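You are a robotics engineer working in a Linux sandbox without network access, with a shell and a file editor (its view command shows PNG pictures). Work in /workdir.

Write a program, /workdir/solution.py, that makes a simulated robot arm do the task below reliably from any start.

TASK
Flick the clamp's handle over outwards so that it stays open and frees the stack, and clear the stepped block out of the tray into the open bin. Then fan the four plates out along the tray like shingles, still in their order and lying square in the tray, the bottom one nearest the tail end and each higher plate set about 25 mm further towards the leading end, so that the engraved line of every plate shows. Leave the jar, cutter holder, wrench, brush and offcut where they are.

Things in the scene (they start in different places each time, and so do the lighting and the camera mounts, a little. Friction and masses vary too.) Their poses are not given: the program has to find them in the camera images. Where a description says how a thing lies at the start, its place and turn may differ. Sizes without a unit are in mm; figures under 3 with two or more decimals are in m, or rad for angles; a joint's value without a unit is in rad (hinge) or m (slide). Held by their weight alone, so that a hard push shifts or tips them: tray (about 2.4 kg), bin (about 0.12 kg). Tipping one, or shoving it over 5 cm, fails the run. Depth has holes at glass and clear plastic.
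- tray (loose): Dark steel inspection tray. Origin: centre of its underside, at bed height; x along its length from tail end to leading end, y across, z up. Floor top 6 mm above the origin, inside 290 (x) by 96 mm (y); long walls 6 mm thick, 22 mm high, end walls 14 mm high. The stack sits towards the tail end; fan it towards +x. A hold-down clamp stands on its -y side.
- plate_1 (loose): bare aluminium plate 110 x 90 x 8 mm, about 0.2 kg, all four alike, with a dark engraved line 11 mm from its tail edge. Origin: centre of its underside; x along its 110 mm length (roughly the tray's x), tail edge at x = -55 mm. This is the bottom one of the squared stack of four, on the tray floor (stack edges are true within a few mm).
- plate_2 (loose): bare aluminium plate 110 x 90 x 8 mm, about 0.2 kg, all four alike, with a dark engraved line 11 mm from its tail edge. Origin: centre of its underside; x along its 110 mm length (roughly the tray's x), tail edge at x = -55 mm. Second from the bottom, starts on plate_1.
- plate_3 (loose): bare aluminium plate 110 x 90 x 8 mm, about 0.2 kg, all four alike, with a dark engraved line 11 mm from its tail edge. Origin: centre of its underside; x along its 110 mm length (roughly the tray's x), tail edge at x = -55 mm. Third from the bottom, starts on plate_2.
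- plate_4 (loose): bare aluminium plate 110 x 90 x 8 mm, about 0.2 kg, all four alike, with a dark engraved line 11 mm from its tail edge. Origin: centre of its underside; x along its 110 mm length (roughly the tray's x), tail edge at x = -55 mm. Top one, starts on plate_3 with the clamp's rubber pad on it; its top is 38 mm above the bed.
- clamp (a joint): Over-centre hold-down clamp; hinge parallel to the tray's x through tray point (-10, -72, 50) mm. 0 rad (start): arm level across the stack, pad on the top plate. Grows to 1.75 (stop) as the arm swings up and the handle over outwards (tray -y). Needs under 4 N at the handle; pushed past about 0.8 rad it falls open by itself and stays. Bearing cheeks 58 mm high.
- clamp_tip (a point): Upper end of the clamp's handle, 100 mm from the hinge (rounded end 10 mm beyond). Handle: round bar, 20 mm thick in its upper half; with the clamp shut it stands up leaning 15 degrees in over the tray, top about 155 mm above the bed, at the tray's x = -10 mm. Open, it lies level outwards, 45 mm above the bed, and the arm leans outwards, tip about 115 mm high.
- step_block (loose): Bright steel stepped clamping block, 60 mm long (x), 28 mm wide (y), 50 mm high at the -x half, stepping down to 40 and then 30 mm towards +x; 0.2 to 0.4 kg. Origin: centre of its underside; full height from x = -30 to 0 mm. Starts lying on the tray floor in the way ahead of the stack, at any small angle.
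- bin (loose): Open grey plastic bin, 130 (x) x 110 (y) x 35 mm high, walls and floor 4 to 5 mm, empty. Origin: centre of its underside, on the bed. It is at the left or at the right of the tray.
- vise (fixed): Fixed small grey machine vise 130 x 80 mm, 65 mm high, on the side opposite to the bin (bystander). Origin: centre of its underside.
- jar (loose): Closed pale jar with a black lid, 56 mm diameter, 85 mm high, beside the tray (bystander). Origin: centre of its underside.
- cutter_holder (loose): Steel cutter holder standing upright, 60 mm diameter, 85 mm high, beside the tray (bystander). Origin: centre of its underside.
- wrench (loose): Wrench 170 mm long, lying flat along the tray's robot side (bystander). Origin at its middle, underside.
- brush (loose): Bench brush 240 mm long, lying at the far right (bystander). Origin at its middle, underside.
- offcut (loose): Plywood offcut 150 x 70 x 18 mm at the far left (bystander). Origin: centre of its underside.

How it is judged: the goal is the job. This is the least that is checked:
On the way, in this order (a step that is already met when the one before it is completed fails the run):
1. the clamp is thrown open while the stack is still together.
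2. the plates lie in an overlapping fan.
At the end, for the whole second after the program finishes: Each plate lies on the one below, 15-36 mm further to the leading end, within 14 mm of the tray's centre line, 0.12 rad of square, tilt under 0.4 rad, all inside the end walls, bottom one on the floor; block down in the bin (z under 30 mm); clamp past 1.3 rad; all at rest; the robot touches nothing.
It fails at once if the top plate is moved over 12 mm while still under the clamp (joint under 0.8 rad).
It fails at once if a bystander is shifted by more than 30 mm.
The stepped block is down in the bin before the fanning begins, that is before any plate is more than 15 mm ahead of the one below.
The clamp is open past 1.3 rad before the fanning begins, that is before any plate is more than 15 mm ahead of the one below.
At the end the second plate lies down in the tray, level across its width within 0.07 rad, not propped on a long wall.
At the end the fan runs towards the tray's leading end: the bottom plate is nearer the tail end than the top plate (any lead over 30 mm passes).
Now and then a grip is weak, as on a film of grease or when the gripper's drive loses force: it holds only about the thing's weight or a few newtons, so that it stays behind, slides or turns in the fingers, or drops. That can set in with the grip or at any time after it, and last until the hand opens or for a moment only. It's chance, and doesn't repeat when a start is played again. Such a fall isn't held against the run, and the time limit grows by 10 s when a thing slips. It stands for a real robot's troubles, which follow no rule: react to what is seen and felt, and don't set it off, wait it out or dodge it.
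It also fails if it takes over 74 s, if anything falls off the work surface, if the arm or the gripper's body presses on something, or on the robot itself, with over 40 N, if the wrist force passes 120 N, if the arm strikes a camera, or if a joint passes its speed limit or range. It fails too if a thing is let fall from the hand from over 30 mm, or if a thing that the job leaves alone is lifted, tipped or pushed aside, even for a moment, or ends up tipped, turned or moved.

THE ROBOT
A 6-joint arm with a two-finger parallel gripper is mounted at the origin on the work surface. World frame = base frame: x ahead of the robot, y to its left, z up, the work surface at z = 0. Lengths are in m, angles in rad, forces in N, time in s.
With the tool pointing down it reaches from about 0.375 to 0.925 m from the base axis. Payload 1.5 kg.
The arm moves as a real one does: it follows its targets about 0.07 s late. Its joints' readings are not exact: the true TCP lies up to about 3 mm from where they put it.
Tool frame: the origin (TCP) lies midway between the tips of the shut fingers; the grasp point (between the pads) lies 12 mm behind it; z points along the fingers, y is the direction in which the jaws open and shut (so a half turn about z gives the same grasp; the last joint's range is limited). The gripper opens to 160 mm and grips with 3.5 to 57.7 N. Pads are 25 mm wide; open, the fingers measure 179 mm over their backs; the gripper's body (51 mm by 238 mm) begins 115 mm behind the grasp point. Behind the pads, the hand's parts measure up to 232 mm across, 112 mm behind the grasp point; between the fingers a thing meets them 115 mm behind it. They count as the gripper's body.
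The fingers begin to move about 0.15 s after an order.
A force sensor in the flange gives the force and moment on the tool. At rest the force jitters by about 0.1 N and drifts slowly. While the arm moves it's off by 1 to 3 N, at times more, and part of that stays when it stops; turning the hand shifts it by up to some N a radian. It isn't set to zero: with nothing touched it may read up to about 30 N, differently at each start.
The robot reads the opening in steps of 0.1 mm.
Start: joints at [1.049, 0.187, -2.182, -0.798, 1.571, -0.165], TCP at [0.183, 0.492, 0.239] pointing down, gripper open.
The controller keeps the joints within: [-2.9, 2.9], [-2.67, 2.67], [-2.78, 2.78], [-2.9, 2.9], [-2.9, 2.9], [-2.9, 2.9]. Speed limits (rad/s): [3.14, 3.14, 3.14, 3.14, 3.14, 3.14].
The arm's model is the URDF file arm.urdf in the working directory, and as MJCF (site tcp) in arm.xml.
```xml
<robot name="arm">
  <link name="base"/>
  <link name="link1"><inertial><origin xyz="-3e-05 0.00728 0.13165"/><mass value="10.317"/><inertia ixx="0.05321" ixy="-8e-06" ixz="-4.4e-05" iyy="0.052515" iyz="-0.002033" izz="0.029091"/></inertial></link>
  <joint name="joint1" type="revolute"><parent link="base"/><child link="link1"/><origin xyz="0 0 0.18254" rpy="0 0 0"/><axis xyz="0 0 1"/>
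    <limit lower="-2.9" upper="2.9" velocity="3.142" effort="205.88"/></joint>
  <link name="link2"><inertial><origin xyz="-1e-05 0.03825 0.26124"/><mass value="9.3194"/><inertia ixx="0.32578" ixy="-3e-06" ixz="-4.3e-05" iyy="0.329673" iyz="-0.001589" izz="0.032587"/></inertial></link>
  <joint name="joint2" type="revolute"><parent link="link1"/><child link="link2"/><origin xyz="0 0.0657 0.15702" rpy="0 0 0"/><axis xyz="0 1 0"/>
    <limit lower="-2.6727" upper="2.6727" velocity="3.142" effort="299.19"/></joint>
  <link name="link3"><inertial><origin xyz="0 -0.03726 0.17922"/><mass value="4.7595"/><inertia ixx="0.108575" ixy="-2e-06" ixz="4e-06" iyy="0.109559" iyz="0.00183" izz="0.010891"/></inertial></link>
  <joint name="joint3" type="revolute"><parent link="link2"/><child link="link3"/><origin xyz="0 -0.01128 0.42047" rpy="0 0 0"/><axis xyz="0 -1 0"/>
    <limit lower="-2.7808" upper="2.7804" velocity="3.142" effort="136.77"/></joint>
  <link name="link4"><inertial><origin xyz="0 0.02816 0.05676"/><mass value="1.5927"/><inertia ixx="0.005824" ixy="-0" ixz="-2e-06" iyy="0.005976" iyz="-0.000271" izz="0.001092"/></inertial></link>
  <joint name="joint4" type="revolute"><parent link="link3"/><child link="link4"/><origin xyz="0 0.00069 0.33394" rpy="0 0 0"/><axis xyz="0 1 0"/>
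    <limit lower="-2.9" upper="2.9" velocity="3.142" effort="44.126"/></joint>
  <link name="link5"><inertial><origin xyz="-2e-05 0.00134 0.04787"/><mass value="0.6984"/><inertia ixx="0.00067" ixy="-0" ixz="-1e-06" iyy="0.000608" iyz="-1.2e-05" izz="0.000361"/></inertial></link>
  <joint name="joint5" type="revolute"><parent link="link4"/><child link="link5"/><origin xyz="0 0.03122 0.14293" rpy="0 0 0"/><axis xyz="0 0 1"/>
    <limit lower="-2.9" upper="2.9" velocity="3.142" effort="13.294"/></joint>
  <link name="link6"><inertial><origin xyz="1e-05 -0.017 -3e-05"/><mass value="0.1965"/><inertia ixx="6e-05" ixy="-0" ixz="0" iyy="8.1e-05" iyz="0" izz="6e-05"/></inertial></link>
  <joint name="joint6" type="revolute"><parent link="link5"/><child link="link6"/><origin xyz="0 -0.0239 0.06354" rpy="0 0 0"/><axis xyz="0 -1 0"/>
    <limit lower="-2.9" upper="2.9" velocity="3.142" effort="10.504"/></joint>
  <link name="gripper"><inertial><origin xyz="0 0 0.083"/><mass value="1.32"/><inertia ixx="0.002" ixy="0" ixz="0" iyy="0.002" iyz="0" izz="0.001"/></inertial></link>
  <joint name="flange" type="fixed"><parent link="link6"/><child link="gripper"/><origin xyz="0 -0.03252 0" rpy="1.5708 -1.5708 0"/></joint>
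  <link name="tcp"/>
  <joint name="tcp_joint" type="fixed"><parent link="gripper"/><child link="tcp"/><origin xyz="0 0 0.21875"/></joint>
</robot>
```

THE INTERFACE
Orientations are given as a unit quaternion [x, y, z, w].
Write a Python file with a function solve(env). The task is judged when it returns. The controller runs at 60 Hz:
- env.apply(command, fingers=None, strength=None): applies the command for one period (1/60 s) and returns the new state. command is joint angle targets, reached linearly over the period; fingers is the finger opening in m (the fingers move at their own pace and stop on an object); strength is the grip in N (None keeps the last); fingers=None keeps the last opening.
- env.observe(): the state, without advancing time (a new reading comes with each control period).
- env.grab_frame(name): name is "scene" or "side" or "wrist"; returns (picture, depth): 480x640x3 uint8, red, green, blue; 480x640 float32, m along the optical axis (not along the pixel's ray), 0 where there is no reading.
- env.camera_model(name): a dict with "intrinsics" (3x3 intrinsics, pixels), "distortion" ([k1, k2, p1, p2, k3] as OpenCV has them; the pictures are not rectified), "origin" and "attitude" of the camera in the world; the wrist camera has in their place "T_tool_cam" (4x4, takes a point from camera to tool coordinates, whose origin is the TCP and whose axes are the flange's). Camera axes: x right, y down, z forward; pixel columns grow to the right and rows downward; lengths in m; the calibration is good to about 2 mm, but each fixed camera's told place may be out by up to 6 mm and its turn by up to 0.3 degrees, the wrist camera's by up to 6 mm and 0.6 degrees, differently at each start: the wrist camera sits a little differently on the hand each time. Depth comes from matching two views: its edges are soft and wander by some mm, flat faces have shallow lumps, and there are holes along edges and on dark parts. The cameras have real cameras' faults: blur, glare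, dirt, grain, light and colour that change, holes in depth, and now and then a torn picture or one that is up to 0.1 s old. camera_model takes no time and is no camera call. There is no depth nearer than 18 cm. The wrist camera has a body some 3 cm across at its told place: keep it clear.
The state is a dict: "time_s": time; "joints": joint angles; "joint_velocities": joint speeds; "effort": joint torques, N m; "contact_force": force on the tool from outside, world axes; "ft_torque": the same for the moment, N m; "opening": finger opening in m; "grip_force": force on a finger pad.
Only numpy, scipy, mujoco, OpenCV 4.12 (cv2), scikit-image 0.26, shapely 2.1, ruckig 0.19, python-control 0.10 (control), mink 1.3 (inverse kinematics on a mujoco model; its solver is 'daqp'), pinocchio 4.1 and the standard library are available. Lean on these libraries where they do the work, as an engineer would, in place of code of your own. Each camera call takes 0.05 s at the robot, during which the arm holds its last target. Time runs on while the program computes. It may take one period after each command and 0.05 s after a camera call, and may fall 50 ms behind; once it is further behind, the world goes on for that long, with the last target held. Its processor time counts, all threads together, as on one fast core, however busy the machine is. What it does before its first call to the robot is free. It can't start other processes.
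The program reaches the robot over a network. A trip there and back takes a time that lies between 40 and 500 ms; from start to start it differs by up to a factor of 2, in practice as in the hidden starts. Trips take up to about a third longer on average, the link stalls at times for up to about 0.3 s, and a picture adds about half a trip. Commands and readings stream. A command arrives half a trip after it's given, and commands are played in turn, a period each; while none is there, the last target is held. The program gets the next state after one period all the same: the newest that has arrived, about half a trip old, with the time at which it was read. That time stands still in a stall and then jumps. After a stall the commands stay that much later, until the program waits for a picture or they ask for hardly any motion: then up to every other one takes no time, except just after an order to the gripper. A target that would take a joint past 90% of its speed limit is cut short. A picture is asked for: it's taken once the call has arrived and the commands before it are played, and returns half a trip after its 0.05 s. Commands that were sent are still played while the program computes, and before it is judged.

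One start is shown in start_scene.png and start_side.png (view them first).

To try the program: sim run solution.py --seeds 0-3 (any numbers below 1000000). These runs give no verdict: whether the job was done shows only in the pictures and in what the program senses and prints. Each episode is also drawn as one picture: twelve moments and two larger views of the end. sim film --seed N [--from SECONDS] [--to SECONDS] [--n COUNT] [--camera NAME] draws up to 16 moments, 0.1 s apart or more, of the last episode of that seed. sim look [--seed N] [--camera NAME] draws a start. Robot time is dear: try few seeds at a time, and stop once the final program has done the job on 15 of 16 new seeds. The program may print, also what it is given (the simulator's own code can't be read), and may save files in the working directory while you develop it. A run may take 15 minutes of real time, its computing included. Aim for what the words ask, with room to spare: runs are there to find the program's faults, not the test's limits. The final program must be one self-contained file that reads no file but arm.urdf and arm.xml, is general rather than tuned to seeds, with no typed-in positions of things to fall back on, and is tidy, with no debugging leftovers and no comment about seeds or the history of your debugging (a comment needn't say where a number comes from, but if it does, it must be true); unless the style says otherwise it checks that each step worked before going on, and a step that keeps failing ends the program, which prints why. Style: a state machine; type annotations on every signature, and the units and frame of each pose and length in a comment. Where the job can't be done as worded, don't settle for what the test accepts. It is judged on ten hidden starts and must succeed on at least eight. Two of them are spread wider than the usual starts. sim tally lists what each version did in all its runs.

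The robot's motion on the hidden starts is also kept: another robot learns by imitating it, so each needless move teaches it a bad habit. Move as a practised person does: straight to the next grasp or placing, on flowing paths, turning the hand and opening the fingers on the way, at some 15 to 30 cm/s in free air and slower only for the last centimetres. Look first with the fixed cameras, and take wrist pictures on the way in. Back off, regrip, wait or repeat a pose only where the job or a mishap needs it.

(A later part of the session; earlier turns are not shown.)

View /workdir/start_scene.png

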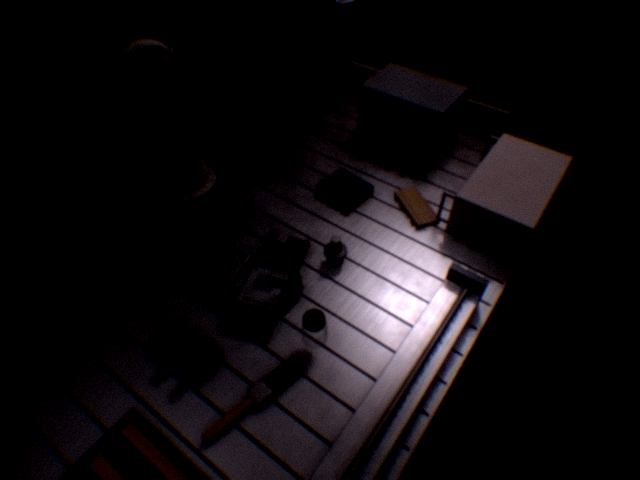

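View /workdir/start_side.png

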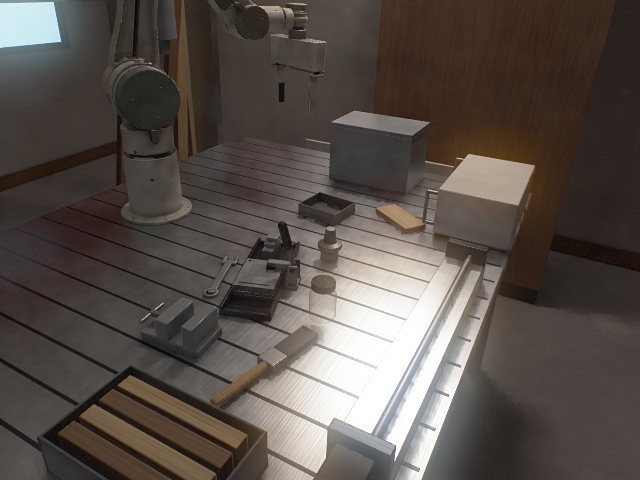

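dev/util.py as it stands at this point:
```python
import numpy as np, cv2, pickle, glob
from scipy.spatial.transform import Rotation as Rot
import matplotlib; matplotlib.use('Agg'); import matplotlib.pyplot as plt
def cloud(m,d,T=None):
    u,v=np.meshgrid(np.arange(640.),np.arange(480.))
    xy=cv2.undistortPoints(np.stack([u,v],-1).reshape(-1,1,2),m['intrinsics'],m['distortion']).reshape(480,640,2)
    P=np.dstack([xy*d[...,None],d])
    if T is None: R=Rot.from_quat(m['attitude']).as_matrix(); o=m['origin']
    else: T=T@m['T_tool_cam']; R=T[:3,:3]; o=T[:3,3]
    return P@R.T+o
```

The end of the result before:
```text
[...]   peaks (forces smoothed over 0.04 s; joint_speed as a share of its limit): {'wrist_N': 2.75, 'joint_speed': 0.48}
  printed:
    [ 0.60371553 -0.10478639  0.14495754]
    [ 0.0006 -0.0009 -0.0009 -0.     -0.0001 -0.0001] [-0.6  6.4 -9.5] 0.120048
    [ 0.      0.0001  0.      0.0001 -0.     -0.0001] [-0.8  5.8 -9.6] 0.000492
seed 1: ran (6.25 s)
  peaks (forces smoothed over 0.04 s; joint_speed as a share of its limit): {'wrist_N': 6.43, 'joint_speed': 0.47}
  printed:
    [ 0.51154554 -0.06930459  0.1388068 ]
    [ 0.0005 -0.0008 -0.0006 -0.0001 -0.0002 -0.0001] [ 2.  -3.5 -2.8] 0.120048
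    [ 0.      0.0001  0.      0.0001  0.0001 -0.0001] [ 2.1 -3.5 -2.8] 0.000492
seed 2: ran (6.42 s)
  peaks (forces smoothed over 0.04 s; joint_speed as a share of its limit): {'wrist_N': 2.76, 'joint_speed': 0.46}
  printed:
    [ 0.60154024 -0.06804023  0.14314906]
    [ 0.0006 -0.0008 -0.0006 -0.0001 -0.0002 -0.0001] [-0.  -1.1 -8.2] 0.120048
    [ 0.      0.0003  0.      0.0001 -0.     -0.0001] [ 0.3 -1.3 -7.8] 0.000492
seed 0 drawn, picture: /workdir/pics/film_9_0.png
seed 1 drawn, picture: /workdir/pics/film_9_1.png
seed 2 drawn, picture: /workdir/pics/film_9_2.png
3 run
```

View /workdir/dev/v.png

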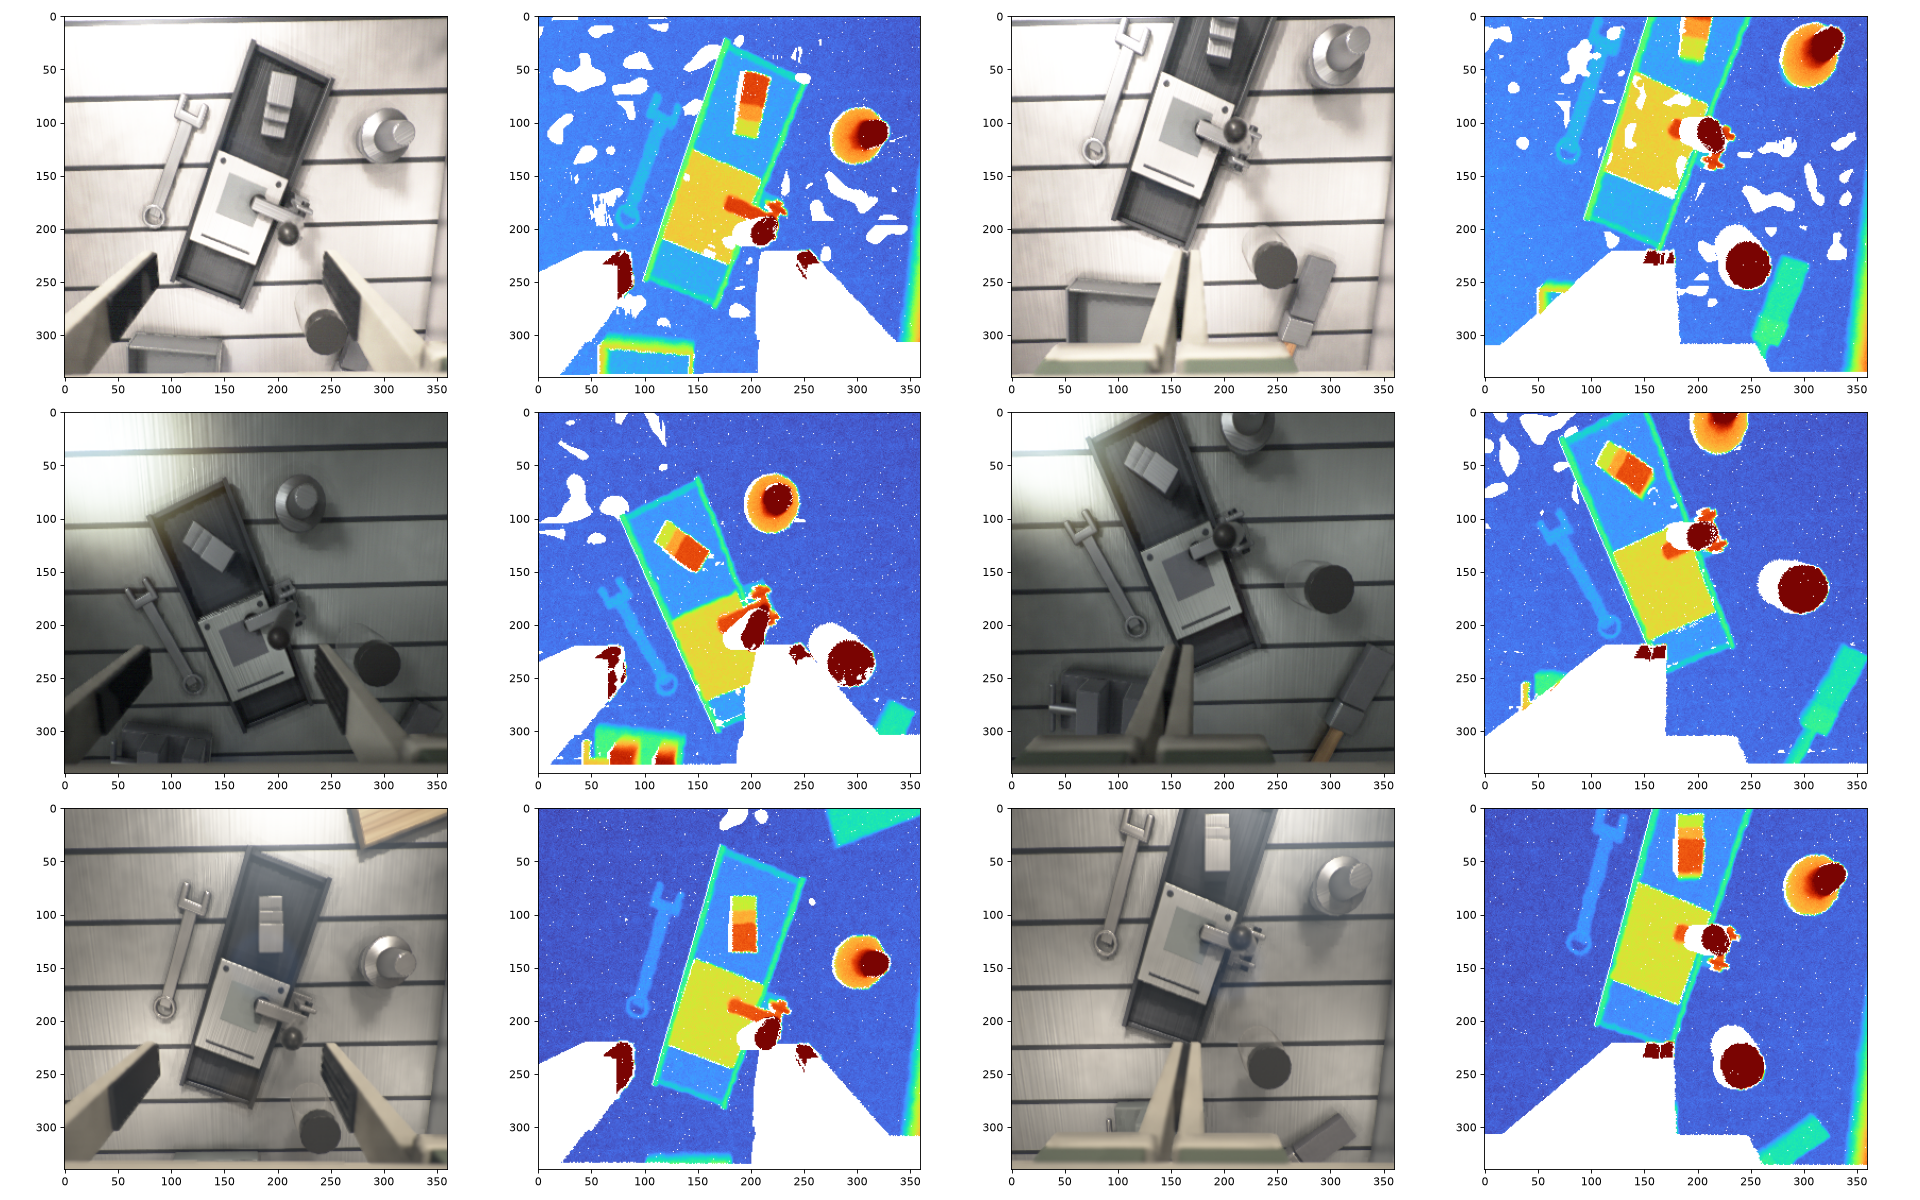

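```bash
cd /workdir; cat > solution.py <<'E'
"""Open the clamp, clear the stepped block into the bin and fan out the plates.

Units are m, rad, N and s throughout. Frames:
  world  the robot's base: x ahead, y left, z up from the bed.
  tray   x from tail end to leading end, y across, z up from the bed.
  tool   origin at the TCP, z along the fingers, y along the jaws, camera on the +x side.
The tool always points down, so a "hand pose" is [x, y, z, yaw] in the world frame: the TCP's
place (m) and the heading of the tool's x axis (rad).

The plates are not gripped. The two fingers, held apart, push on their tail edges and climb one
plate after every pitch, which leaves one plate behind each time and keeps the others square.
"""
from __future__ import annotations

from dataclasses import dataclass
from enum import Enum, auto
from typing import Any, Callable, Sequence

import cv2
import mink
import mujoco
import numpy as np
import ruckig
from scipy import fft, ndimage, optimize
from scipy.spatial.transform import Rotation

Array = np.ndarray
Reading = dict[str, Any]
Patch = tuple[float, float, float, float, float]  # x0, x1, y0, y1, height: m, the thing's frame

# Things (m, tray frame unless said otherwise).
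TRAY_FLOOR = 0.006
END_WALL_X, END_WALL_TOP = -0.148, 0.014  # middle and top of the tail wall
LONG_WALL_TOP = 0.022
PLATE_LENGTH, PLATE_WIDTH, PLATE_THICKNESS = 0.110, 0.090, 0.008
STACK_TOP = TRAY_FLOOR + 4 * PLATE_THICKNESS
HINGE = np.array([-0.010, -0.072, 0.050])
HANDLE_LEAN = 0.26  # rad, in over the tray with the clamp shut
HANDLE_LENGTH = 0.100
BIN_FLOOR, BIN_RIM = 0.005, 0.035  # above the bed
PITCH = 0.0245  # a little under 25 mm keeps the overhanging plates well balanced
PITCH_RANGE = (0.019, 0.031)

# Hand (m, tool frame).
FINGER_HALF_WIDTH = 0.0125  # along x
FINGER_THICKNESS = 0.0095  # along y
CAMERA_AHEAD = 0.070  # along x
PUSH_OPENING = 0.055
GRIP_FORCE = 30.0  # N

# Motion (world frame).
PERIOD = 1 / 60  # s
FAST, NEAR, SLOW, FEEL = 0.28, 0.14, 0.05, 0.012  # m/s
ACCELERATION, JERK = 1.0, 8.0  # m/s^2, m/s^3
TURN_LEVER = 0.18  # m of path that one rad of turning counts for
INNER_REACH = 0.372  # m from the base axis
WRIST_RANGE = 2.85  # rad
BUMP_FORCE = 25.0  # N
MAX_TRIES = 4


class Failure(Exception):
    """A step that cannot be completed; the message says why."""


# ------------------------------------------------------------------------------------ geometry


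@dataclass(frozen=True)
class Place:
    """A thing's frame on the bed: x, y (m) and yaw (rad) in the world frame."""

    x: float
    y: float
    yaw: float

    def world(self, local: Array | Sequence[float]) -> Array:
        """Points (m) from this frame to the world; a z column passes unchanged."""
        points = np.array(local, dtype=float)
        points[..., :2] = points[..., :2] @ turn(self.yaw).T + (self.x, self.y)
        return points

    def local(self, world: Array | Sequence[float]) -> Array:
        """Points (m) from the world to this frame; a z column passes unchanged."""
        points = np.array(world, dtype=float)
        points[..., :2] = (points[..., :2] - (self.x, self.y)) @ turn(self.yaw)
        return points

    def hand(self, x: float, y: float, z: float, yaw: float) -> Array:
        """Hand pose with the TCP at x, y, z (m, this frame) and the given yaw (rad, world)."""
        return np.append(self.world([x, y, z]), yaw)


def turn(angle: float) -> Array:
    """Planar rotation matrix for an angle in rad."""
    return np.array([[np.cos(angle), -np.sin(angle)], [np.sin(angle), np.cos(angle)]])


def within(points: Array, x0: float, x1: float, y0: float, y1: float) -> Array:
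    """Mask of the points inside a rectangle (m, the points' own frame)."""
    x, y = points[..., 0], points[..., 1]
    return (x >= x0) & (x <= x1) & (y >= y0) & (y <= y1)


def wrist_centre(place: Array) -> float:
    """Hand yaw (rad, world) that centres the last joint with the TCP at place (m, world)."""
    shoulder_offset = 0.087  # m, of the TCP beside the arm's plane
    return float(np.arctan2(place[1], place[0]) - np.arcsin(shoulder_offset / np.hypot(*place[:2])))


def reachable_yaw(yaw: float, place: Array, near: float) -> float:
    """Of yaw and its half turns (rad, world), the one nearest to near that works at place (m)."""
    options = yaw + np.pi * np.arange(-3, 4)
    options = options[np.abs(options - wrist_centre(place)) < WRIST_RANGE]
    return float(options[np.argmin(np.abs(options - near))])


# -------------------------------------------------------------------------------------- motion


@dataclass(frozen=True)
class Leg:
    """One straight piece of a path."""

    goal: Array  # hand pose
    speed: float  # m/s
    blend: float = 0.0  # m before the goal at which the next leg sets in


def progress(length: float, speed: float) -> Array:
    """Share of a leg (length in m, top speed in m/s) that is covered after each period."""
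    request = ruckig.InputParameter(1)
    request.target_position = [length]
    request.max_velocity = [speed]
    request.max_acceleration = [ACCELERATION]
    request.max_jerk = [JERK]
    profile = ruckig.Trajectory(1)
    ruckig.Ruckig(1).calculate(request, profile)
    times = np.arange(0.0, profile.duration, PERIOD)
    return np.array([profile.at_time(t)[0][0] for t in times] + [length]) / length


def plan(start: Array, legs: Sequence[Leg]) -> Array:
    """Hand poses, one per period. The legs overlap in time, which rounds the corners."""
    pieces, begin, corner = [], 0, start
    for leg in legs:
        step = leg.goal - corner
        length = max(float(np.linalg.norm(step[:3])), TURN_LEVER * abs(step[3]), 1e-5)
        share = progress(length, leg.speed)
        pieces.append((begin, share, step))
        begin += int(np.argmax((1.0 - share) * length <= leg.blend))
        corner = leg.goal
    ticks = np.arange(max(first + len(share) for first, share, _ in pieces))
    path = start + sum(np.outer(share[np.clip(ticks - first, 0, len(share) - 1)], step)
                       for first, share, step in pieces)
    radius = np.hypot(path[:, 0], path[:, 1])
    path[:, :2] *= np.maximum(1.0, INNER_REACH / radius)[:, None]
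    return path


class Arm:
    """Streams hand poses to the robot and keeps its newest reading."""

    def __init__(self, env: Any) -> None:
        self.env = env
        model = mujoco.MjModel.from_xml_path("arm.xml")
        self.commanded = mink.Configuration(model)
        self.measured = mink.Configuration(model)
        self.task = mink.FrameTask("tcp", "site", position_cost=1.0, orientation_cost=1.0)
        self.reading: Reading = env.observe()
        self.stale = 0  # periods since a new reading came
        self.opening: float = self.reading["opening"]  # m, as ordered
        self.commanded.update(self.reading["joints"])
        tool = self.tool()
        self.pose = np.append(tool[:3, 3], np.arctan2(tool[1, 0], tool[0, 0]))  # as commanded
        # What the hand leans at the start (rotation vector, world) fades out in the first move.
        self.lean = Rotation.from_matrix(tool[:3, :3] @ self.attitude(self.pose[3]).T).as_rotvec()

    @staticmethod
    def attitude(yaw: float) -> Array:
        """Rotation from tool to world for the tool pointing down at a yaw in rad."""
        c, s = np.cos(yaw), np.sin(yaw)
        return np.array([[c, s, 0.0], [s, -c, 0.0], [0.0, 0.0, -1.0]])

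    def tool(self) -> Array:
        """Measured transform from tool to world (4x4, m)."""
        self.measured.update(self.reading["joints"])
        return self.measured.get_transform_frame_to_world("tcp", "site").as_matrix()

    def force(self) -> Array:
        """Force on the tool (N, world axes), with the sensor's offset still in it."""
        return np.asarray(self.reading["contact_force"])

    def step(self, pose: Array) -> None:
        """Commands a hand pose for one period."""
        self.lean = self.lean * 0.93
        target = np.eye(4)
        target[:3, :3] = Rotation.from_rotvec(self.lean).as_matrix() @ self.attitude(pose[3])
        target[:3, 3] = pose[:3]
        self.task.set_target(mink.SE3.from_matrix(target))
        for _ in range(2):
            change = mink.solve_ik(self.commanded, [self.task], 1.0, "daqp", damping=1e-6)
            self.commanded.integrate_inplace(change, 1.0)
        if np.linalg.norm(self.task.compute_error(self.commanded)) > 0.02:
            raise Failure(f"the hand pose {np.round(pose, 3)} is out of the arm's reach")
        reading = self.env.apply(self.commanded.q.copy(), self.opening, GRIP_FORCE)
        self.stale = self.stale + 1 if reading["time_s"] <= self.reading["time_s"] else 0
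        self.reading, self.pose = reading, pose

    def hold(self, seconds: float, until: Callable[[], bool] = lambda: False) -> bool:
        """Keeps the pose for at most the given time; True if `until` ended the wait."""
        for _ in range(round(seconds / PERIOD)):
            self.step(self.pose)
            if until():
                return True
        return False

    def move(self, legs: Sequence[Leg], watch: Callable[[], bool] = lambda: False,
             bump: float = BUMP_FORCE) -> bool:
        """Follows the legs; False if `watch` or a force change over `bump` (N) cut them short."""
        path = plan(self.pose, legs)
        before = self.force()
        for tick, pose in enumerate(path):
            self.step(pose)
            if np.linalg.norm(self.force() - before) > bump:
                self.yield_to_contact()
                return False
            if watch():
                self.brake(path[tick:])
                return False
        return True

    def brake(self, path: Array) -> None:
        """Slows to a stop along the rest of a path of hand poses."""
        for tick in np.cumsum(np.linspace(1.0, 0.0, 14)[1:-1]):
            self.step(np.array([np.interp(tick, np.arange(len(path)), axis) for axis in path.T]))

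    def yield_to_contact(self) -> None:
        """Takes the target back to where the hand is, so that it stops pressing."""
        goal = np.append(self.tool()[:3, 3], self.pose[3])
        for pose in np.linspace(self.pose, goal, 4)[1:]:
            self.step(pose)

    def feel_down(self, above: Array, reach: float) -> float | None:
        """Goes to the hand pose `above` and on down by up to `reach` (m) until the fingers touch.

        Returns the TCP height (m, world, as the joints read it) of the touch, or None.
        """
        path = plan(self.pose, [Leg(above, NEAR, 0.002), Leg(above - [0, 0, reach, 0], FEEL)])
        before = self.force()
        heights, forces = [], []
        for pose in path:
            if pose[2] < above[2] and self.stale > 2:
                self.hold(1.0, lambda: self.stale == 0)
            self.step(pose)
            heights.append(self.tool()[2, 3])
            forces.append(self.force()[2])
            if np.linalg.norm(self.force() - before) > BUMP_FORCE:
                break
            free = np.median(forces[-20:])
            if pose[2] < above[2] and forces[-1] - free > 5.0:
                return float(heights[np.flatnonzero(np.array(forces) - free < 2.0)[-1]])
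        self.yield_to_contact()
        return None


# ---------------------------------------------------------------------------------- perception


class Camera:
    """Turns a camera's depth pictures into points."""

    def __init__(self, env: Any, name: str) -> None:
        self.env, self.name = env, name
        model = env.camera_model(name)
        pixels = np.dstack(np.meshgrid(np.arange(640.0), np.arange(480.0))).reshape(-1, 1, 2)
        rays = cv2.undistortPoints(pixels, model["intrinsics"], model["distortion"])[:, 0]
        self.rays = np.column_stack([rays, np.ones(len(rays))]).astype(np.float32)
        # Camera to tool for the wrist camera, camera to world for a fixed one (4x4, m).
        self.mount = np.array(model.get("T_tool_cam", np.eye(4)))
        if "origin" in model:
            self.mount[:3, :3] = Rotation.from_quat(model["attitude"]).as_matrix()
            self.mount[:3, 3] = model["origin"]

    def points(self) -> Array:
        """Takes a picture: points (m) in the frame that the camera is mounted in."""
        depth = self.env.grab_frame(self.name)[1].ravel()
        seen = (depth > 0) & (depth < 2.2)
        return (self.rays[seen] * depth[seen, None]) @ self.mount[:3, :3].T + self.mount[:3, 3]


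def bed_plane(points: Array) -> Array:
    """Coefficients of z = a x + b y + c for the bed as it appears in the points (m, world)."""
    low = points[::23]
    low = low[(np.abs(low[:, 2]) < 0.03) & within(low, 0.1, 0.8, -0.52, 0.52)]
    if len(low) < 200:
        raise Failure("the bed does not show in the depth picture")
    terms = np.column_stack([low[:, :2], np.ones(len(low))])
    plane = np.array([0.0, 0.0, np.median(low[:, 2])])
    for band in (0.008, 0.005, 0.003, 0.003):
        on_bed = np.abs(terms @ plane - low[:, 2]) < band
        plane = np.linalg.lstsq(terms[on_bed], low[on_bed, 2], rcond=None)[0]
    return plane


def level_fixed_view(points: Array, origin: Array) -> Array:
    """Slides points (m, world) along their rays from origin so that the bed comes to z = 0."""
    plane = bed_plane(points)
    error = points[:, :2] @ plane[:2] + plane[2]
    return origin + (points - origin) * (origin[2] / (origin[2] - error))[:, None]


def level_wrist_view(points: Array, tcp: Array) -> Array:
    """Tilts points about the TCP and lifts them so that the bed comes to z = 0 (m, world)."""
    plane = bed_plane(points)
    levelled = points.copy()
    levelled[:, 2] -= points[:, :2] @ plane[:2] + plane[2]
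    levelled[:, :2] += np.outer(points[:, 2] - tcp[2], plane[:2])
    return levelled


def mount_error(points: Array, opening: float) -> Array | None:
    """By how much (m, tool frame) the wrist camera misplaces the open fingers' tips."""
    tips = points[(points[:, 2] < -0.006) & within(points, -0.025, 0.025, -0.11, 0.11)]
    sides = [tips[tips[:, 1] * sign > opening / 2 - 0.015] for sign in (-1, 1)]
    if min(map(len, sides)) < 40:
        return None
    pads = [np.percentile(np.abs(side[:, 1]), 30) for side in sides]
    fronts = np.concatenate([side[np.abs(np.abs(side[:, 1]) - pad - 0.004) < 0.002, 0]
                             for side, pad in zip(sides, pads)])
    if len(fronts) < 15 or abs(sum(pads) - opening) > 0.004:
        return None
    return np.array([np.percentile(fronts, 65) - FINGER_HALF_WIDTH, (pads[1] - pads[0]) / 2, 0.0])


class Shape:
    """A thing's heights as seen from above, painted patch over patch; NaN means anything."""

    CELL, HALF = 0.001, 0.2  # m

    def __init__(self, patches: Sequence[Patch], blur: float, band: tuple[float, float]) -> None:
        """blur (m) softens the edges as the camera does; heights are clipped to band (m)."""
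        self.band = band
        axis = np.arange(-self.HALF, self.HALF, self.CELL) + self.CELL / 2
        cells = np.dstack(np.meshgrid(axis, axis, indexing="ij"))
        heights, self.known = np.zeros(cells.shape[:2]), np.zeros(cells.shape[:2])
        for *rectangle, height in patches:
            patch = within(cells, *rectangle)
            self.known[patch] = np.isfinite(height)
            if np.isfinite(height):
                heights[patch] = height
        self.heights = np.clip(ndimage.gaussian_filter(heights, blur / self.CELL), *band)

    def sample(self, grid: Array, local: Array, order: int = 1) -> Array:
        """Values of one of the shape's grids at points (m, the shape's frame)."""
        index = (np.moveaxis(local[..., :2], -1, 0) + self.HALF) / self.CELL - 0.5
        return ndimage.map_coordinates(grid, index, order=order, mode="nearest")

    def fit(self, points: Array, guess: Place) -> tuple[Place, float]:
        """Refines a place against points (m, world); also gives the share of them that agree."""
        points = points[within(points, guess.x - self.HALF, guess.x + self.HALF,
                               guess.y - self.HALF, guess.y + self.HALF)]
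        place, agree = guess, 0.0
        for _ in range(2):
            used = points[self.sample(self.known, place.local(points), 0) > 0]
            if len(used) < 150:
                return guess, 0.0
            used = used[::len(used) // 3000 + 1]
            heights = np.clip(used[:, 2], *self.band)

            def misfit(p: Array) -> Array:
                return self.sample(self.heights, Place(*p).local(used)) - heights

            best = optimize.least_squares(misfit, [place.x, place.y, place.yaw], loss="soft_l1",
                                          f_scale=0.003, x_scale=[1, 1, 10], max_nfev=12, ftol=1e-4)
            place, agree = Place(*best.x), float(np.mean(np.abs(best.fun) < 0.005))
        return place, agree


class HeightMap:
    """Heights (m) of what stands on the bed, on a world grid; NaN where nothing was seen."""

    CELL = 0.005  # m
    CORNER, SIZE = np.array([0.1, -0.64]), (160, 256)  # m, world; cells

    def __init__(self) -> None:
        self.heights = np.full(self.SIZE, np.nan)
        self.cells = self.CORNER + self.CELL * np.moveaxis(np.indices(self.SIZE), 0, -1)

    def index(self, points: Array) -> tuple[Array, Array]:
        """Cells under points (m, world); those off the map go to its border."""
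        cell = np.rint((points[..., :2] - self.CORNER) / self.CELL).astype(int)
        return tuple(np.moveaxis(np.clip(cell, 0, np.subtract(self.SIZE, 1)), -1, 0))

    def update(self, points: Array) -> None:
        """Overwrites the cells that the points (m, world) fall in with their greatest height."""
        fresh = np.full(self.SIZE, -1.0)
        np.maximum.at(fresh, self.index(points), points[:, 2])
        self.heights = np.where(fresh > -0.02, fresh, self.heights)

    def spread(self, margin: float) -> Array:
        """Greatest known height (m) within a margin (m) of each cell."""
        return ndimage.maximum_filter(np.nan_to_num(self.heights), 2 * round(margin / self.CELL) + 1)

    def search(self, shape: Shape, yaws: Array, allowed: Callable[[float], Array]) -> Place | None:
        """Best match of the shape over the yaws (rad) and the cells that allowed(yaw) marks."""
        seen = np.isfinite(self.heights)
        heights = np.clip(np.nan_to_num(self.heights), *shape.band)
        counts = ndimage.uniform_filter(seen.astype(float), 3)
        filled = ndimage.uniform_filter(heights * seen, 3) / np.maximum(counts, 0.01)
        heights, seen = np.where(seen, heights, filled), seen | (counts > 0.3)
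        scene = [fft.rfft2((seen * heights ** power).astype(np.float32)) for power in range(3)]
        offsets = np.dstack(np.meshgrid(*(fft.fftfreq(n) * n * self.CELL for n in self.SIZE),
                                        indexing="ij"))
        close = np.abs(offsets).max(axis=-1) < shape.HALF
        best, lowest = None, 0.8
        for yaw in yaws:
            local = offsets[close] @ turn(yaw)
            known, model = np.zeros((2, *self.SIZE), np.float32)
            known[close] = shape.sample(shape.known, local, 0)
            model[close] = shape.sample(shape.heights, local, 0) * known[close]
            kernel = [np.conj(fft.rfft2(k)) for k in (known, model, model ** 2)]
            squares = fft.irfft2(scene[2] * kernel[0] - 2 * scene[1] * kernel[1] + scene[0] * kernel[2])
            unseen = 1.0 - fft.irfft2(scene[0] * kernel[0]) / known.sum()
            # Bare bed costs about 1, a perfect match 0.
            cost = np.where(allowed(yaw), squares / (model ** 2).sum() + unseen, np.inf)
            cell = np.unravel_index(np.argmin(cost), cost.shape)
            if cost[cell] < lowest:
                best, lowest = Place(*self.cells[cell], yaw), cost[cell]
        return best


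TRAY_BODY: list[Patch] = [
    (-0.166, 0.166, -0.069, 0.069, 0.0),
    (-0.151, 0.151, -0.048, 0.048, END_WALL_TOP),
    (-0.151, 0.151, -0.054, -0.048, LONG_WALL_TOP),
    (-0.151, 0.151, 0.048, 0.054, LONG_WALL_TOP),
    (-0.145, 0.145, -0.048, 0.048, TRAY_FLOOR),
]
CLAMP_ZONE: Patch = (-0.045, 0.025, -0.200, -0.040, np.nan)
LOADED_TRAY: list[Patch] = TRAY_BODY + [
    (-0.105, 0.005, -0.045, 0.045, STACK_TOP),
    (-0.122, -0.088, -0.045, 0.045, np.nan),  # the stack's place varies
    (-0.030, 0.135, -0.035, 0.035, np.nan),  # and so does the block's
    CLAMP_ZONE,
]
TRAY_WALLS: list[Patch] = TRAY_BODY + [
    (-0.128, 0.025, -0.051, 0.051, np.nan),
    (0.025, 0.135, -0.038, 0.038, np.nan),
    CLAMP_ZONE,
]
TOP_PLATE: list[Patch] = [
    (-0.070, 0.070, -0.060, 0.060, LONG_WALL_TOP),
    (-PLATE_LENGTH / 2, PLATE_LENGTH / 2, -PLATE_WIDTH / 2, PLATE_WIDTH / 2, STACK_TOP),
]
BIN: list[Patch] = [
    (-0.085, 0.085, -0.075, 0.075, 0.0),
    (-0.066, 0.066, -0.056, 0.056, 0.045),  # thin walls blur into broader, lower ridges
    (-0.056, 0.056, -0.046, 0.046, BIN_FLOOR),
]


def find_tray(terrain: HeightMap, shape: Shape) -> Place | None:
    """Rough place of the tray: the best match that has the upright handle where it belongs."""
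    upright = (terrain.spread(0.015) > 0.115) & (terrain.spread(0.04) < 0.18)
    handle = HINGE[:2] + [0.0, 0.9 * HANDLE_LENGTH * np.sin(HANDLE_LEAN)]

    def allowed(yaw: float) -> Array:
        return np.roll(upright, -np.rint(turn(yaw) @ handle / terrain.CELL).astype(int), (0, 1))

    return terrain.search(shape, np.radians(np.arange(-90, 270, 6)), allowed)


def find_bin(terrain: HeightMap, shape: Shape, tray: Place) -> Place | None:
    """Rough place of the bin: the best match that is within reach and off the tray."""
    radius = np.linalg.norm(terrain.cells, axis=-1)
    allowed = (radius > INNER_REACH - 0.03) & (radius < 0.85)
    allowed &= ~within(tray.local(terrain.cells), -0.19, 0.19, -0.10, 0.10)
    return terrain.search(shape, np.radians(np.arange(0, 180, 10)), lambda yaw: allowed)


def clamp_angle(local: Array) -> float | None:
    """The clamp's joint value (rad) from points (m, tray frame), or None if its handle is hidden."""
    spoke = local - HINGE
    radius = np.hypot(spoke[:, 1], spoke[:, 2])
    on_handle = (np.abs(spoke[:, 0]) < 0.012) & (radius > 0.085) & (radius < 0.115)
    on_handle &= (spoke[:, 2] > -0.015) & (spoke[:, 1] < 0.05)
    if on_handle.sum() < 25:
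        return None
    return float(np.median(np.arctan2(-spoke[on_handle, 1], spoke[on_handle, 2])) + HANDLE_LEAN)


def blobs(points: Array) -> list[Array]:
    """Splits points (m) into the groups that hang together seen from above, the block-sized only."""
    if len(points) == 0:
        return []
    size = 0.003  # m
    cell = tuple(((points[:, :2] - points[:, :2].min(axis=0)) / size).astype(int).T + 2)
    counts = np.zeros([axis.max() + 3 for axis in cell])
    np.add.at(counts, cell, 1)
    solid = ndimage.binary_opening(ndimage.binary_closing(counts > 0), np.ones((3, 3)))
    labels, _ = ndimage.label(solid)
    areas = np.bincount(labels.ravel()) * size ** 2
    return [points[labels[cell] == k] for k in range(1, len(areas)) if 0.0006 < areas[k] < 0.0045]


@dataclass(frozen=True)
class Grasp:
    """A grip on the block."""

    pose: Array  # hand pose
    width: float  # m, of the block between the pads
    opening: float  # m, for the way in and out
    hang: float  # m, of the block's underside below the TCP


def plan_grasp(block: Array, points: Array, support: float, hand_yaw: float) -> Grasp | None:
    """The lowest grip across one of the block's sides that leaves room for both fingers.

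    block and points (everything seen) are in m, world; support is the height (m) the block
    lies on, hand_yaw (rad, world) the hand's present yaw.
    """
    top = np.percentile(block[:, 2], 95)
    angle = np.radians(cv2.minAreaRect(block[:, :2].astype(np.float32))[2])
    weights = block[:, 2] - support
    centre = np.average(block[:, :2], axis=0, weights=weights)
    points = points[np.linalg.norm(points[:, :2] - centre, axis=1) < 0.09]

    def spread(yaw: float) -> float:
        return float(np.ptp(np.percentile(Place(*centre, yaw).local(block)[:, 1], [2, 98])))

    options = []
    for side in (angle, angle + np.pi / 2):
        yaw = min(side + np.radians(np.arange(-8, 9)), key=spread)
        low, high = np.percentile(Place(*centre, yaw).local(block)[:, 1], [1, 99])
        frame = Place(*Place(*centre, yaw).world([0.0, (low + high) / 2]), yaw)
        width, local = high - low, frame.local(points)
        for gap in (0.012, 0.007):
            beside = np.abs(local[:, 1]) - width / 2
            under = local[(np.abs(local[:, 0]) < FINGER_HALF_WIDTH + 0.004) & (beside > 0.005)
                          & (beside < gap + FINGER_THICKNESS + 0.004), 2]
            floor = np.sort(under)[-8] if len(under) >= 8 else LONG_WALL_TOP
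            z = max(floor + 0.006, support + 0.008, top - 0.040)
            if z < top - 0.010:
                pose = frame.hand(0, 0, z, reachable_yaw(yaw, centre, hand_yaw))
                cost = width + 0.5 * z - gap
                options.append((cost, Grasp(pose, width, width + 2 * gap, z - support)))
    return min(options, key=lambda option: option[0])[1] if options else None


def tail_edges(local: Array) -> Array | None:
    """x (m, tray frame) of the four plates' tail edges, bottom one first, from points (m, tray)."""
    strip = local[within(local, -0.141, 0.10, -0.032, 0.032) & (local[:, 2] < STACK_TOP + 0.006)]
    if len(strip) < 1500:
        return None
    strip = strip[np.argsort(strip[:, 0])]
    edges = []
    for plate in range(4):
        above = strip[:, 2] > TRAY_FLOOR + (plate + 0.5) * PLATE_THICKNESS
        # The split that best puts the lower points behind it and the higher ones ahead of it.
        lead = np.cumsum(np.where(above, 1, -1))
        edges.append(strip[np.argmax(np.maximum.accumulate(lead[::-1])[::-1] - lead), 0])
    return np.array(edges)


# ------------------------------------------------------------------------------- state machine


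class State(Enum):
    SURVEY = auto()
    SIGHT_TRAY = auto()
    FLICK_CLAMP = auto()
    PICK_BLOCK = auto()
    PLACE_BLOCK = auto()
    SEEK_BLOCK = auto()
    SIGHT_STACK = auto()
    TOUCH_WALL = auto()
    FAN_PLATES = auto()
    CHECK_FAN = auto()
    DONE = auto()


class Job:
    """One method per state; each does its step, checks it and names the next state."""

    tray: Place
    bin: Place
    view: Array  # the latest wrist view: points in m, world
    grasp: Grasp
    lost_at: Array  # m, world x and y: where the block left the hand
    tails: Array  # m, tray x of the plates' tail edges, bottom one first
    z_offset: float  # m, the joints' reading of the TCP's height less its true height

    def __init__(self, env: Any) -> None:
        self.loaded_tray = Shape(LOADED_TRAY, 0.004, (0.0, 0.06))
        self.tray_walls = Shape(TRAY_WALLS, 0.002, (0.0, LONG_WALL_TOP))
        self.top_plate = Shape(TOP_PLATE, 0.0015, (LONG_WALL_TOP + 0.002, STACK_TOP - 0.002))
        self.bin_shape = Shape(BIN, 0.005, (0.0, 0.06))
        self.terrain = HeightMap()
        self.cameras = {name: Camera(env, name) for name in ("scene", "side", "wrist")}
        self.arm = Arm(env)
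        self.tries = dict.fromkeys(State, 0)
        self.trouble = ""

    def run(self) -> None:
        state = State.SURVEY
        while state is not State.DONE:
            self.tries[state] += 1
            if self.tries[state] > MAX_TRIES:
                raise Failure(f"{state.name} was tried {MAX_TRIES} times; last: {self.trouble}")
            print(f"{self.arm.reading['time_s']:5.1f} s  {state.name}")
            state = getattr(self, state.name.lower())()

    def retry(self, trouble: str, state: State) -> State:
        """Notes what went wrong and names the state that deals with it."""
        self.trouble = trouble
        print(f"         {trouble}")
        return state

    def travel(self, legs: Sequence[Leg]) -> None:
        """A move on which nothing should be in the way."""
        if not self.arm.move(legs):
            raise Failure(f"the hand met something at {np.round(self.arm.pose[:3], 3)}")

    def look(self, settle: float = 0.15) -> Array:
        """Takes a wrist view after `settle` (s): points in m, world, without the fingers."""
        self.arm.hold(settle)
        points = self.cameras["wrist"].points()
        self.arm.reading = self.arm.env.observe()
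        half = self.arm.reading["opening"] / 2 + 0.035
        points = points[(points[:, 2] > 0.025) | ~within(points, -0.04, 0.025, -half, half)]
        tool = self.arm.tool()
        self.view = level_wrist_view(points @ tool[:3, :3].T + tool[:3, 3], tool[:3, 3])
        return self.view

    def over_tray(self, x: float, y: float, z: float) -> Array:
        """Hand pose at x, y, z (m, tray frame) with the jaws across the tray."""
        tail = self.tray.world([END_WALL_X, 0.0])
        return self.tray.hand(x, y, z, reachable_yaw(self.tray.yaw, tail, self.tray.yaw))

    def viewpoint(self, x: float, y: float, z: float) -> Array:
        """As over_tray, but x and y (m, tray frame) place the wrist camera."""
        pose = self.over_tray(x, y, z)
        pose[:2] -= turn(pose[3]) @ [CAMERA_AHEAD, 0.0]
        return pose

    def clear_height(self, start: Array, goal: Array) -> float:
        """Greatest height (m) of the things that the fingers pass between two places (m, world)."""
        line = np.linspace(start[:2], goal[:2], 100)
        return float(self.terrain.spread(0.04)[self.terrain.index(line)].max())

    def cross_to(self, goal: Array) -> list[Leg]:
        """Legs that take the empty hand up, over whatever is in between, and to a hand pose."""
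        start = self.arm.pose
        height = max(self.clear_height(start, goal) + 0.03, goal[2])
        legs = [Leg(np.array([*goal[:2], max(height, goal[2]), goal[3]]), FAST, 0.04), Leg(goal, FAST)]
        if start[2] < height - 0.005:
            legs.insert(0, Leg(np.array([*start[:2], height, start[3]]), FAST, 0.025))
        return legs

    def refit_tray(self) -> bool:
        """Refines the tray's place from the latest wrist view; False if the view does not agree."""
        tray, agree = self.tray_walls.fit(self.view[self.view[:, 2] < 0.027], self.tray)
        if agree > 0.75:
            self.tray = tray
        return agree > 0.75

    def survey(self) -> State:
        """Finds tray and bin from afar, and trues the wrist camera on the open fingers."""
        wrist = self.cameras["wrist"]
        fixed = self.cameras["scene" if self.tries[State.SURVEY] != 3 else "side"]
        far = level_fixed_view(fixed.points(), fixed.mount[:3, 3])
        near = wrist.points()
        error = mount_error(near, self.arm.reading["opening"])
        if error is None:
            return self.retry("the fingertips do not show in the wrist picture", State.SURVEY)
        wrist.mount[:3, 3] -= error
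        tool = self.arm.tool()
        near = (near[near[:, 2] > 0.1] - error) @ tool[:3, :3].T + tool[:3, 3]
        hand = (np.linalg.norm(far[:, :2] - tool[:2, 3], axis=1) < 0.15) & (far[:, 2] > 0.1)
        far, near = far[~hand], level_wrist_view(near, tool[:3, 3])[::2]
        self.terrain.update(far)
        self.terrain.update(near)

        tray = find_tray(self.terrain, self.loaded_tray)
        if tray is None:
            return self.retry("no tray with a shut clamp is to be seen", State.SURVEY)
        self.tray = self.loaded_tray.fit(far[far[:, 2] < 0.05], tray)[0]
        place = find_bin(self.terrain, self.bin_shape, self.tray)
        if place is None:
            return self.retry("no bin is to be seen", State.SURVEY)
        both = np.vstack([far, near])
        self.bin = self.bin_shape.fit(both[both[:, 2] < 0.05], place)[0]
        return State.SIGHT_TRAY

    def sight_tray(self) -> State:
        """Brings the shut fingers in beside the handle's top and measures the tray from there."""
        self.arm.opening = 0.0
        self.travel([Leg(self.over_tray(HINGE[0], 0.015, 0.185), FAST)])
        self.look()
        if not self.refit_tray():
            return self.retry("the tray's walls do not match the wrist picture", State.SIGHT_TRAY)
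        return State.FLICK_CLAMP

    def flick_clamp(self) -> State:
        """Sweeps the handle outwards past its dead centre, then swings on towards the block."""
        x, z = HINGE[0], 0.118  # m, tray frame
        self.travel([Leg(self.over_tray(x, 0.0, z), FAST, 0.035),
                     Leg(self.over_tray(x, -0.125, z), NEAR, 0.004),
                     Leg(self.over_tray(x, -0.125, 0.16), FAST, 0.025),
                     Leg(self.viewpoint(0.085, -0.015, 0.155), FAST)])
        local = self.tray.local(self.look())
        angle = clamp_angle(local)
        if angle is None:
            angle = clamp_angle(self.tray.local(self.look()))
        if angle is None or angle < 1.4:
            self.travel([Leg(self.arm.pose + [0, 0, 0.03, 0], FAST)])
            return self.retry(f"the clamp is not seen open (angle {angle})", State.SIGHT_TRAY)
        self.refit_tray()
        self.map_tray()
        return State.PICK_BLOCK

    def map_tray(self) -> None:
        """Enters the tray in the height map as it is with the clamp open and without the block."""
        cells = self.tray.local(self.terrain.cells)
        self.terrain.heights[within(cells, -0.16, 0.16, -0.10, 0.065)] = 0.0
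        self.terrain.update(self.view)
        stack = self.top_plate.fit(self.view, Place(*self.tray.world([-0.05, 0.0]), self.tray.yaw))[0]
        heights = self.terrain.heights
        heights[within(cells, -0.145, 0.145, -0.046, 0.046)] = TRAY_FLOOR
        heights[within(stack.local(self.terrain.cells), *TOP_PLATE[1][:4])] = STACK_TOP
        arm = within(cells, -0.022, 0.002, -0.095, -0.06)
        heights[arm] = np.fmax(heights[arm], 0.125)
        self.lost_at = self.tray.world([0.08, 0.0])

    def find_block(self) -> Array | None:
        """The block's points (m, world): what the latest view shows above the height map."""
        ground = self.terrain.spread(0.005)[self.terrain.index(self.view)]
        risen = (self.view[:, 2] > ground + 0.012) & (self.view[:, 2] < 0.11)
        risen &= np.linalg.norm(self.view[:, :2] - self.lost_at, axis=1) < 0.25
        return min(blobs(self.view[risen]), default=None,
                   key=lambda blob: np.linalg.norm(blob[:, :2].mean(axis=0) - self.lost_at))

    def in_bin(self, block: Array) -> bool:
        """Whether the block's points (m, world) lie down inside the bin."""
        inside = within(self.bin.local(block), -0.068, 0.068, -0.058, 0.058)
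        return bool(inside.mean() > 0.95 and np.percentile(block[:, 2], 95) < BIN_FLOOR + 0.056)

    def pick_block(self) -> State:
        """Grips the block where the latest view shows it."""
        arm, block = self.arm, self.find_block()
        if block is None:
            return self.retry("the block is not to be seen", State.SEEK_BLOCK)
        support = float(np.median(np.nan_to_num(self.terrain.heights[self.terrain.index(block)])))
        grasp = plan_grasp(block, self.view, max(support, 0.0), arm.pose[3])
        if grasp is None:
            return self.retry("there is no room for the fingers beside the block", State.SEEK_BLOCK)
        self.grasp, self.lost_at = grasp, grasp.pose[:2]
        arm.opening = grasp.opening
        above = np.array([*grasp.pose[:2], block[:, 2].max() + 0.03, grasp.pose[3]])
        if not arm.move([Leg(above, FAST, 0.025), Leg(grasp.pose, 0.10)], bump=14.0):
            return self.retry("a finger met something on the way to the block", State.SEEK_BLOCK)
        arm.hold(0.05)
        arm.opening = 0.0
        arm.hold(1.5, lambda: self.holding() and arm.reading["grip_force"] > 0.6 * GRIP_FORCE)
        if not self.holding():
            return self.retry("the fingers did not close on the block", State.SEEK_BLOCK)
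        return State.PLACE_BLOCK

    def holding(self) -> bool:
        """Whether the jaws stand at about the block's width."""
        return abs(self.arm.reading["opening"] - self.grasp.width) < 0.012

    def place_block(self) -> State:
        """Carries the block over, sets it down on the bin's floor and sees that it lies there."""
        arm, grasp = self.arm, self.grasp
        start, centre = arm.pose, np.array([self.bin.x, self.bin.y])
        # A wide grip needs the bin's length for the fingers; a narrow one fits in at any yaw.
        yaw = self.over_tray(0, 0, 0)[3]
        if grasp.width > 0.04:
            yaw = reachable_yaw(self.bin.yaw + np.pi / 2, centre, start[3])
        yaw = wrist_centre(centre) + np.clip(yaw - wrist_centre(centre), -WRIST_RANGE, WRIST_RANGE)
        height = max(self.clear_height(start, centre), BIN_RIM) + grasp.hang + 0.035
        down = BIN_FLOOR + grasp.hang + 0.001
        arrived = arm.move([Leg(np.array([*start[:2], height, start[3]]), FAST, 0.03),
                            Leg(np.array([*centre, height, yaw]), FAST, 0.025),
                            Leg(np.array([*centre, down + 0.012, yaw]), NEAR, 0.006),
                            Leg(np.array([*centre, down, yaw]), SLOW)],
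                           watch=lambda: not self.holding(), bump=16.0)
        self.lost_at = arm.tool()[:2, 3]
        if not self.holding():
            return self.retry("the block slipped out of the fingers", State.SEEK_BLOCK)
        if not arrived and arm.pose[2] > height - 0.005:
            raise Failure("the block met something on the way to the bin")
        arm.opening = max(grasp.opening, arm.reading["opening"] + 0.012)
        arm.hold(1.0, lambda: arm.reading["opening"] > arm.opening - 0.006)
        return State.SEEK_BLOCK

    def seek_block(self) -> State:
        """Rises to look at the place where the block left the hand."""
        arm = self.arm
        if arm.opening < self.grasp.opening:
            arm.opening = self.grasp.opening
        spot = self.lost_at - turn(arm.pose[3]) @ [0.035, 0.0]
        z = max(self.clear_height(arm.pose, spot) + 0.03, 0.11, arm.pose[2])
        self.travel([Leg(np.array([*arm.pose[:2], z, arm.pose[3]]), FAST, 0.04),
                     Leg(np.array([*spot, z, arm.pose[3]]), FAST)])
        self.look(0.1)
        block = self.find_block()
        if block is not None and self.in_bin(block):
            return State.SIGHT_STACK
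        return State.PICK_BLOCK

    def sight_stack(self) -> State:
        """Goes to above the tray's tail wall and measures the stack from there."""
        self.arm.opening = PUSH_OPENING
        self.travel(self.cross_to(self.viewpoint(END_WALL_X + CAMERA_AHEAD, 0.0, 0.08)))
        self.look()
        self.refit_tray()
        low = self.view[self.view[:, 2] < STACK_TOP + 0.006]
        plate, agree = self.top_plate.fit(low, Place(*self.tray.world([-0.05, 0.0]), self.tray.yaw))
        if agree < 0.8:
            return self.retry("the top plate does not match the wrist picture", State.SIGHT_STACK)
        self.tails = np.full(4, self.tray.local([plate.x, plate.y])[0] - PLATE_LENGTH / 2)
        return State.TOUCH_WALL

    def touch_wall(self) -> State:
        """Sets the fingertips on the tail wall, whose top is level with the bottom plate's."""
        x = min(END_WALL_X, self.tails[0] - FINGER_HALF_WIDTH - 0.008)
        touch = self.arm.feel_down(self.over_tray(x, 0.0, END_WALL_TOP + 0.006), 0.012)
        if touch is None or abs(touch - END_WALL_TOP) > 0.005:
            return self.retry(f"the tail wall was not felt at its height ({touch})", State.SIGHT_STACK)
        self.z_offset = touch - END_WALL_TOP
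        return State.FAN_PLATES

    def fan_plates(self) -> State:
        """Pushes plates 2 to 4, then 3 and 4, then 4 on by one pitch each, climbing in between."""
        legs = []
        x = self.tray.local(self.arm.pose[:2])[0]
        for plate in (1, 2, 3):
            z = TRAY_FLOOR + plate * PLATE_THICKNESS + 0.003 + self.z_offset
            legs.append(Leg(self.over_tray(x, 0.0, z), SLOW, 0.001))
            x = self.tails[0] + plate * PITCH - FINGER_HALF_WIDTH
            legs.append(Leg(self.over_tray(x, 0.0, z), SLOW))
            x -= 0.002  # eases off the edges, so that climbing does not lift them
        legs.append(Leg(self.over_tray(x - 0.008, 0.0, z + 0.03), NEAR, 0.02))
        legs.append(Leg(self.viewpoint(self.tails[0] + 0.05, 0.0, 0.09), FAST))
        if not self.arm.move(legs, bump=20.0):
            raise Failure("the plates jam")
        return State.CHECK_FAN

    def check_fan(self) -> State:
        """Measures the steps of the fan."""
        tails = tail_edges(self.tray.local(self.look()))
        print(self.tails, tails, np.diff(tails), self.z_offset)
        return State.DONE


def solve(env: Any) -> None:
    """Does the job, or prints why it had to stop."""
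    try:
        Job(env).run()
        print("Done: the clamp is open, the block is in the bin and the plates are fanned.")
    except Failure as failure:
        print(f"Stopped: {failure}")
E
cat > dev/off1.py <<'E'
from util import *
import sys,os,time; os.chdir('..'); sys.path.insert(0,'.')
import solution as S
class Env:
    def __init__(s,D): s.D=D; s.st=D['s'] if 's' in D else D['frames'][0][2]
    def observe(s): return s.st
    def camera_model(s,n): return s.D[n+'_m']
    def grab_frame(s,n):
        if 's' in s.D: return s.D[n][0]
        f=s.D['frames'].pop(0); s.st=f[2]; return f[1]
fs=sorted(glob.glob('data/p0_*'))+sorted(glob.glob('data/p1_*'))
fig,ax=plt.subplots(3,4,figsize=(22,20)); ax=list(ax.flat)
def box(a,p,x,y): a.plot(*p.world([[-x,-y],[x,-y],[x,y],[-x,y],[-x,-y]]).T,'w',lw=1)
for f in fs:
    e=Env(pickle.load(open(f,'rb'))); J=S.Job(e); m0=J.cameras['wrist'].mount[:3,3].copy(); t=time.process_time(); r=J.survey()
    print(r,round(time.process_time()-t,2),np.round(list(vars(J.tray).values()),4),np.round(list(vars(J.bin).values()),3),((m0-J.cameras['wrist'].mount[:3,3])*1e3).round(1))
    if 'p0' in f:
        a=ax.pop(0); a.imshow(J.terrain.heights.T,origin='lower',extent=(.0975,.8975,-.6425,.6375),vmin=-.01,vmax=.07,cmap='turbo'); box(a,J.tray,.151,.054); box(a,J.bin,.065,.055); a.set_ylim(-.45,.5)
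    else:
        J.arm.hold=lambda *a:0
        for k in range(2):
            t=time.process_time(); v=J.look(); t1=time.process_time(); J.tray,ag=J.tray_walls.fit(v[v[:,2]<.027],J.tray); t2=time.process_time()
            p,ag2=J.top_plate.fit(v[v[:,2]<.044],S.Place(*J.tray.world([-.05,0]),J.tray.yaw))
            L=J.tray.local(v)
            print('   ',np.round(list(vars(J.tray).values()),4),round(ag,2),round(t1-t,3),round(t2-t1,3),J.tray.local([p.x,p.y]).round(4),round(p.yaw-J.tray.yaw,3),round(ag2,2),S.clamp_angle(L),S.tail_edges(L))
            L=L[S.within(L,-.17,.17,-.12,.09)]*1e3;L=L[np.argsort(L[:,2])]; a=ax.pop(0); a.scatter(-L[:,1],L[:,0],c=L[:,2],s=5,vmin=0,vmax=60,cmap='nipy_spectral'); a.set_aspect('equal'); a.grid(); a.plot([-54,54,54,-54,-54],[-151,-151,151,151,-151],'w',lw=1)
plt.tight_layout(); plt.savefig('dev/v.png',dpi=85)
E
cd dev; OMP_NUM_THREADS=1 OPENBLAS_NUM_THREADS=1 python off1.py
```

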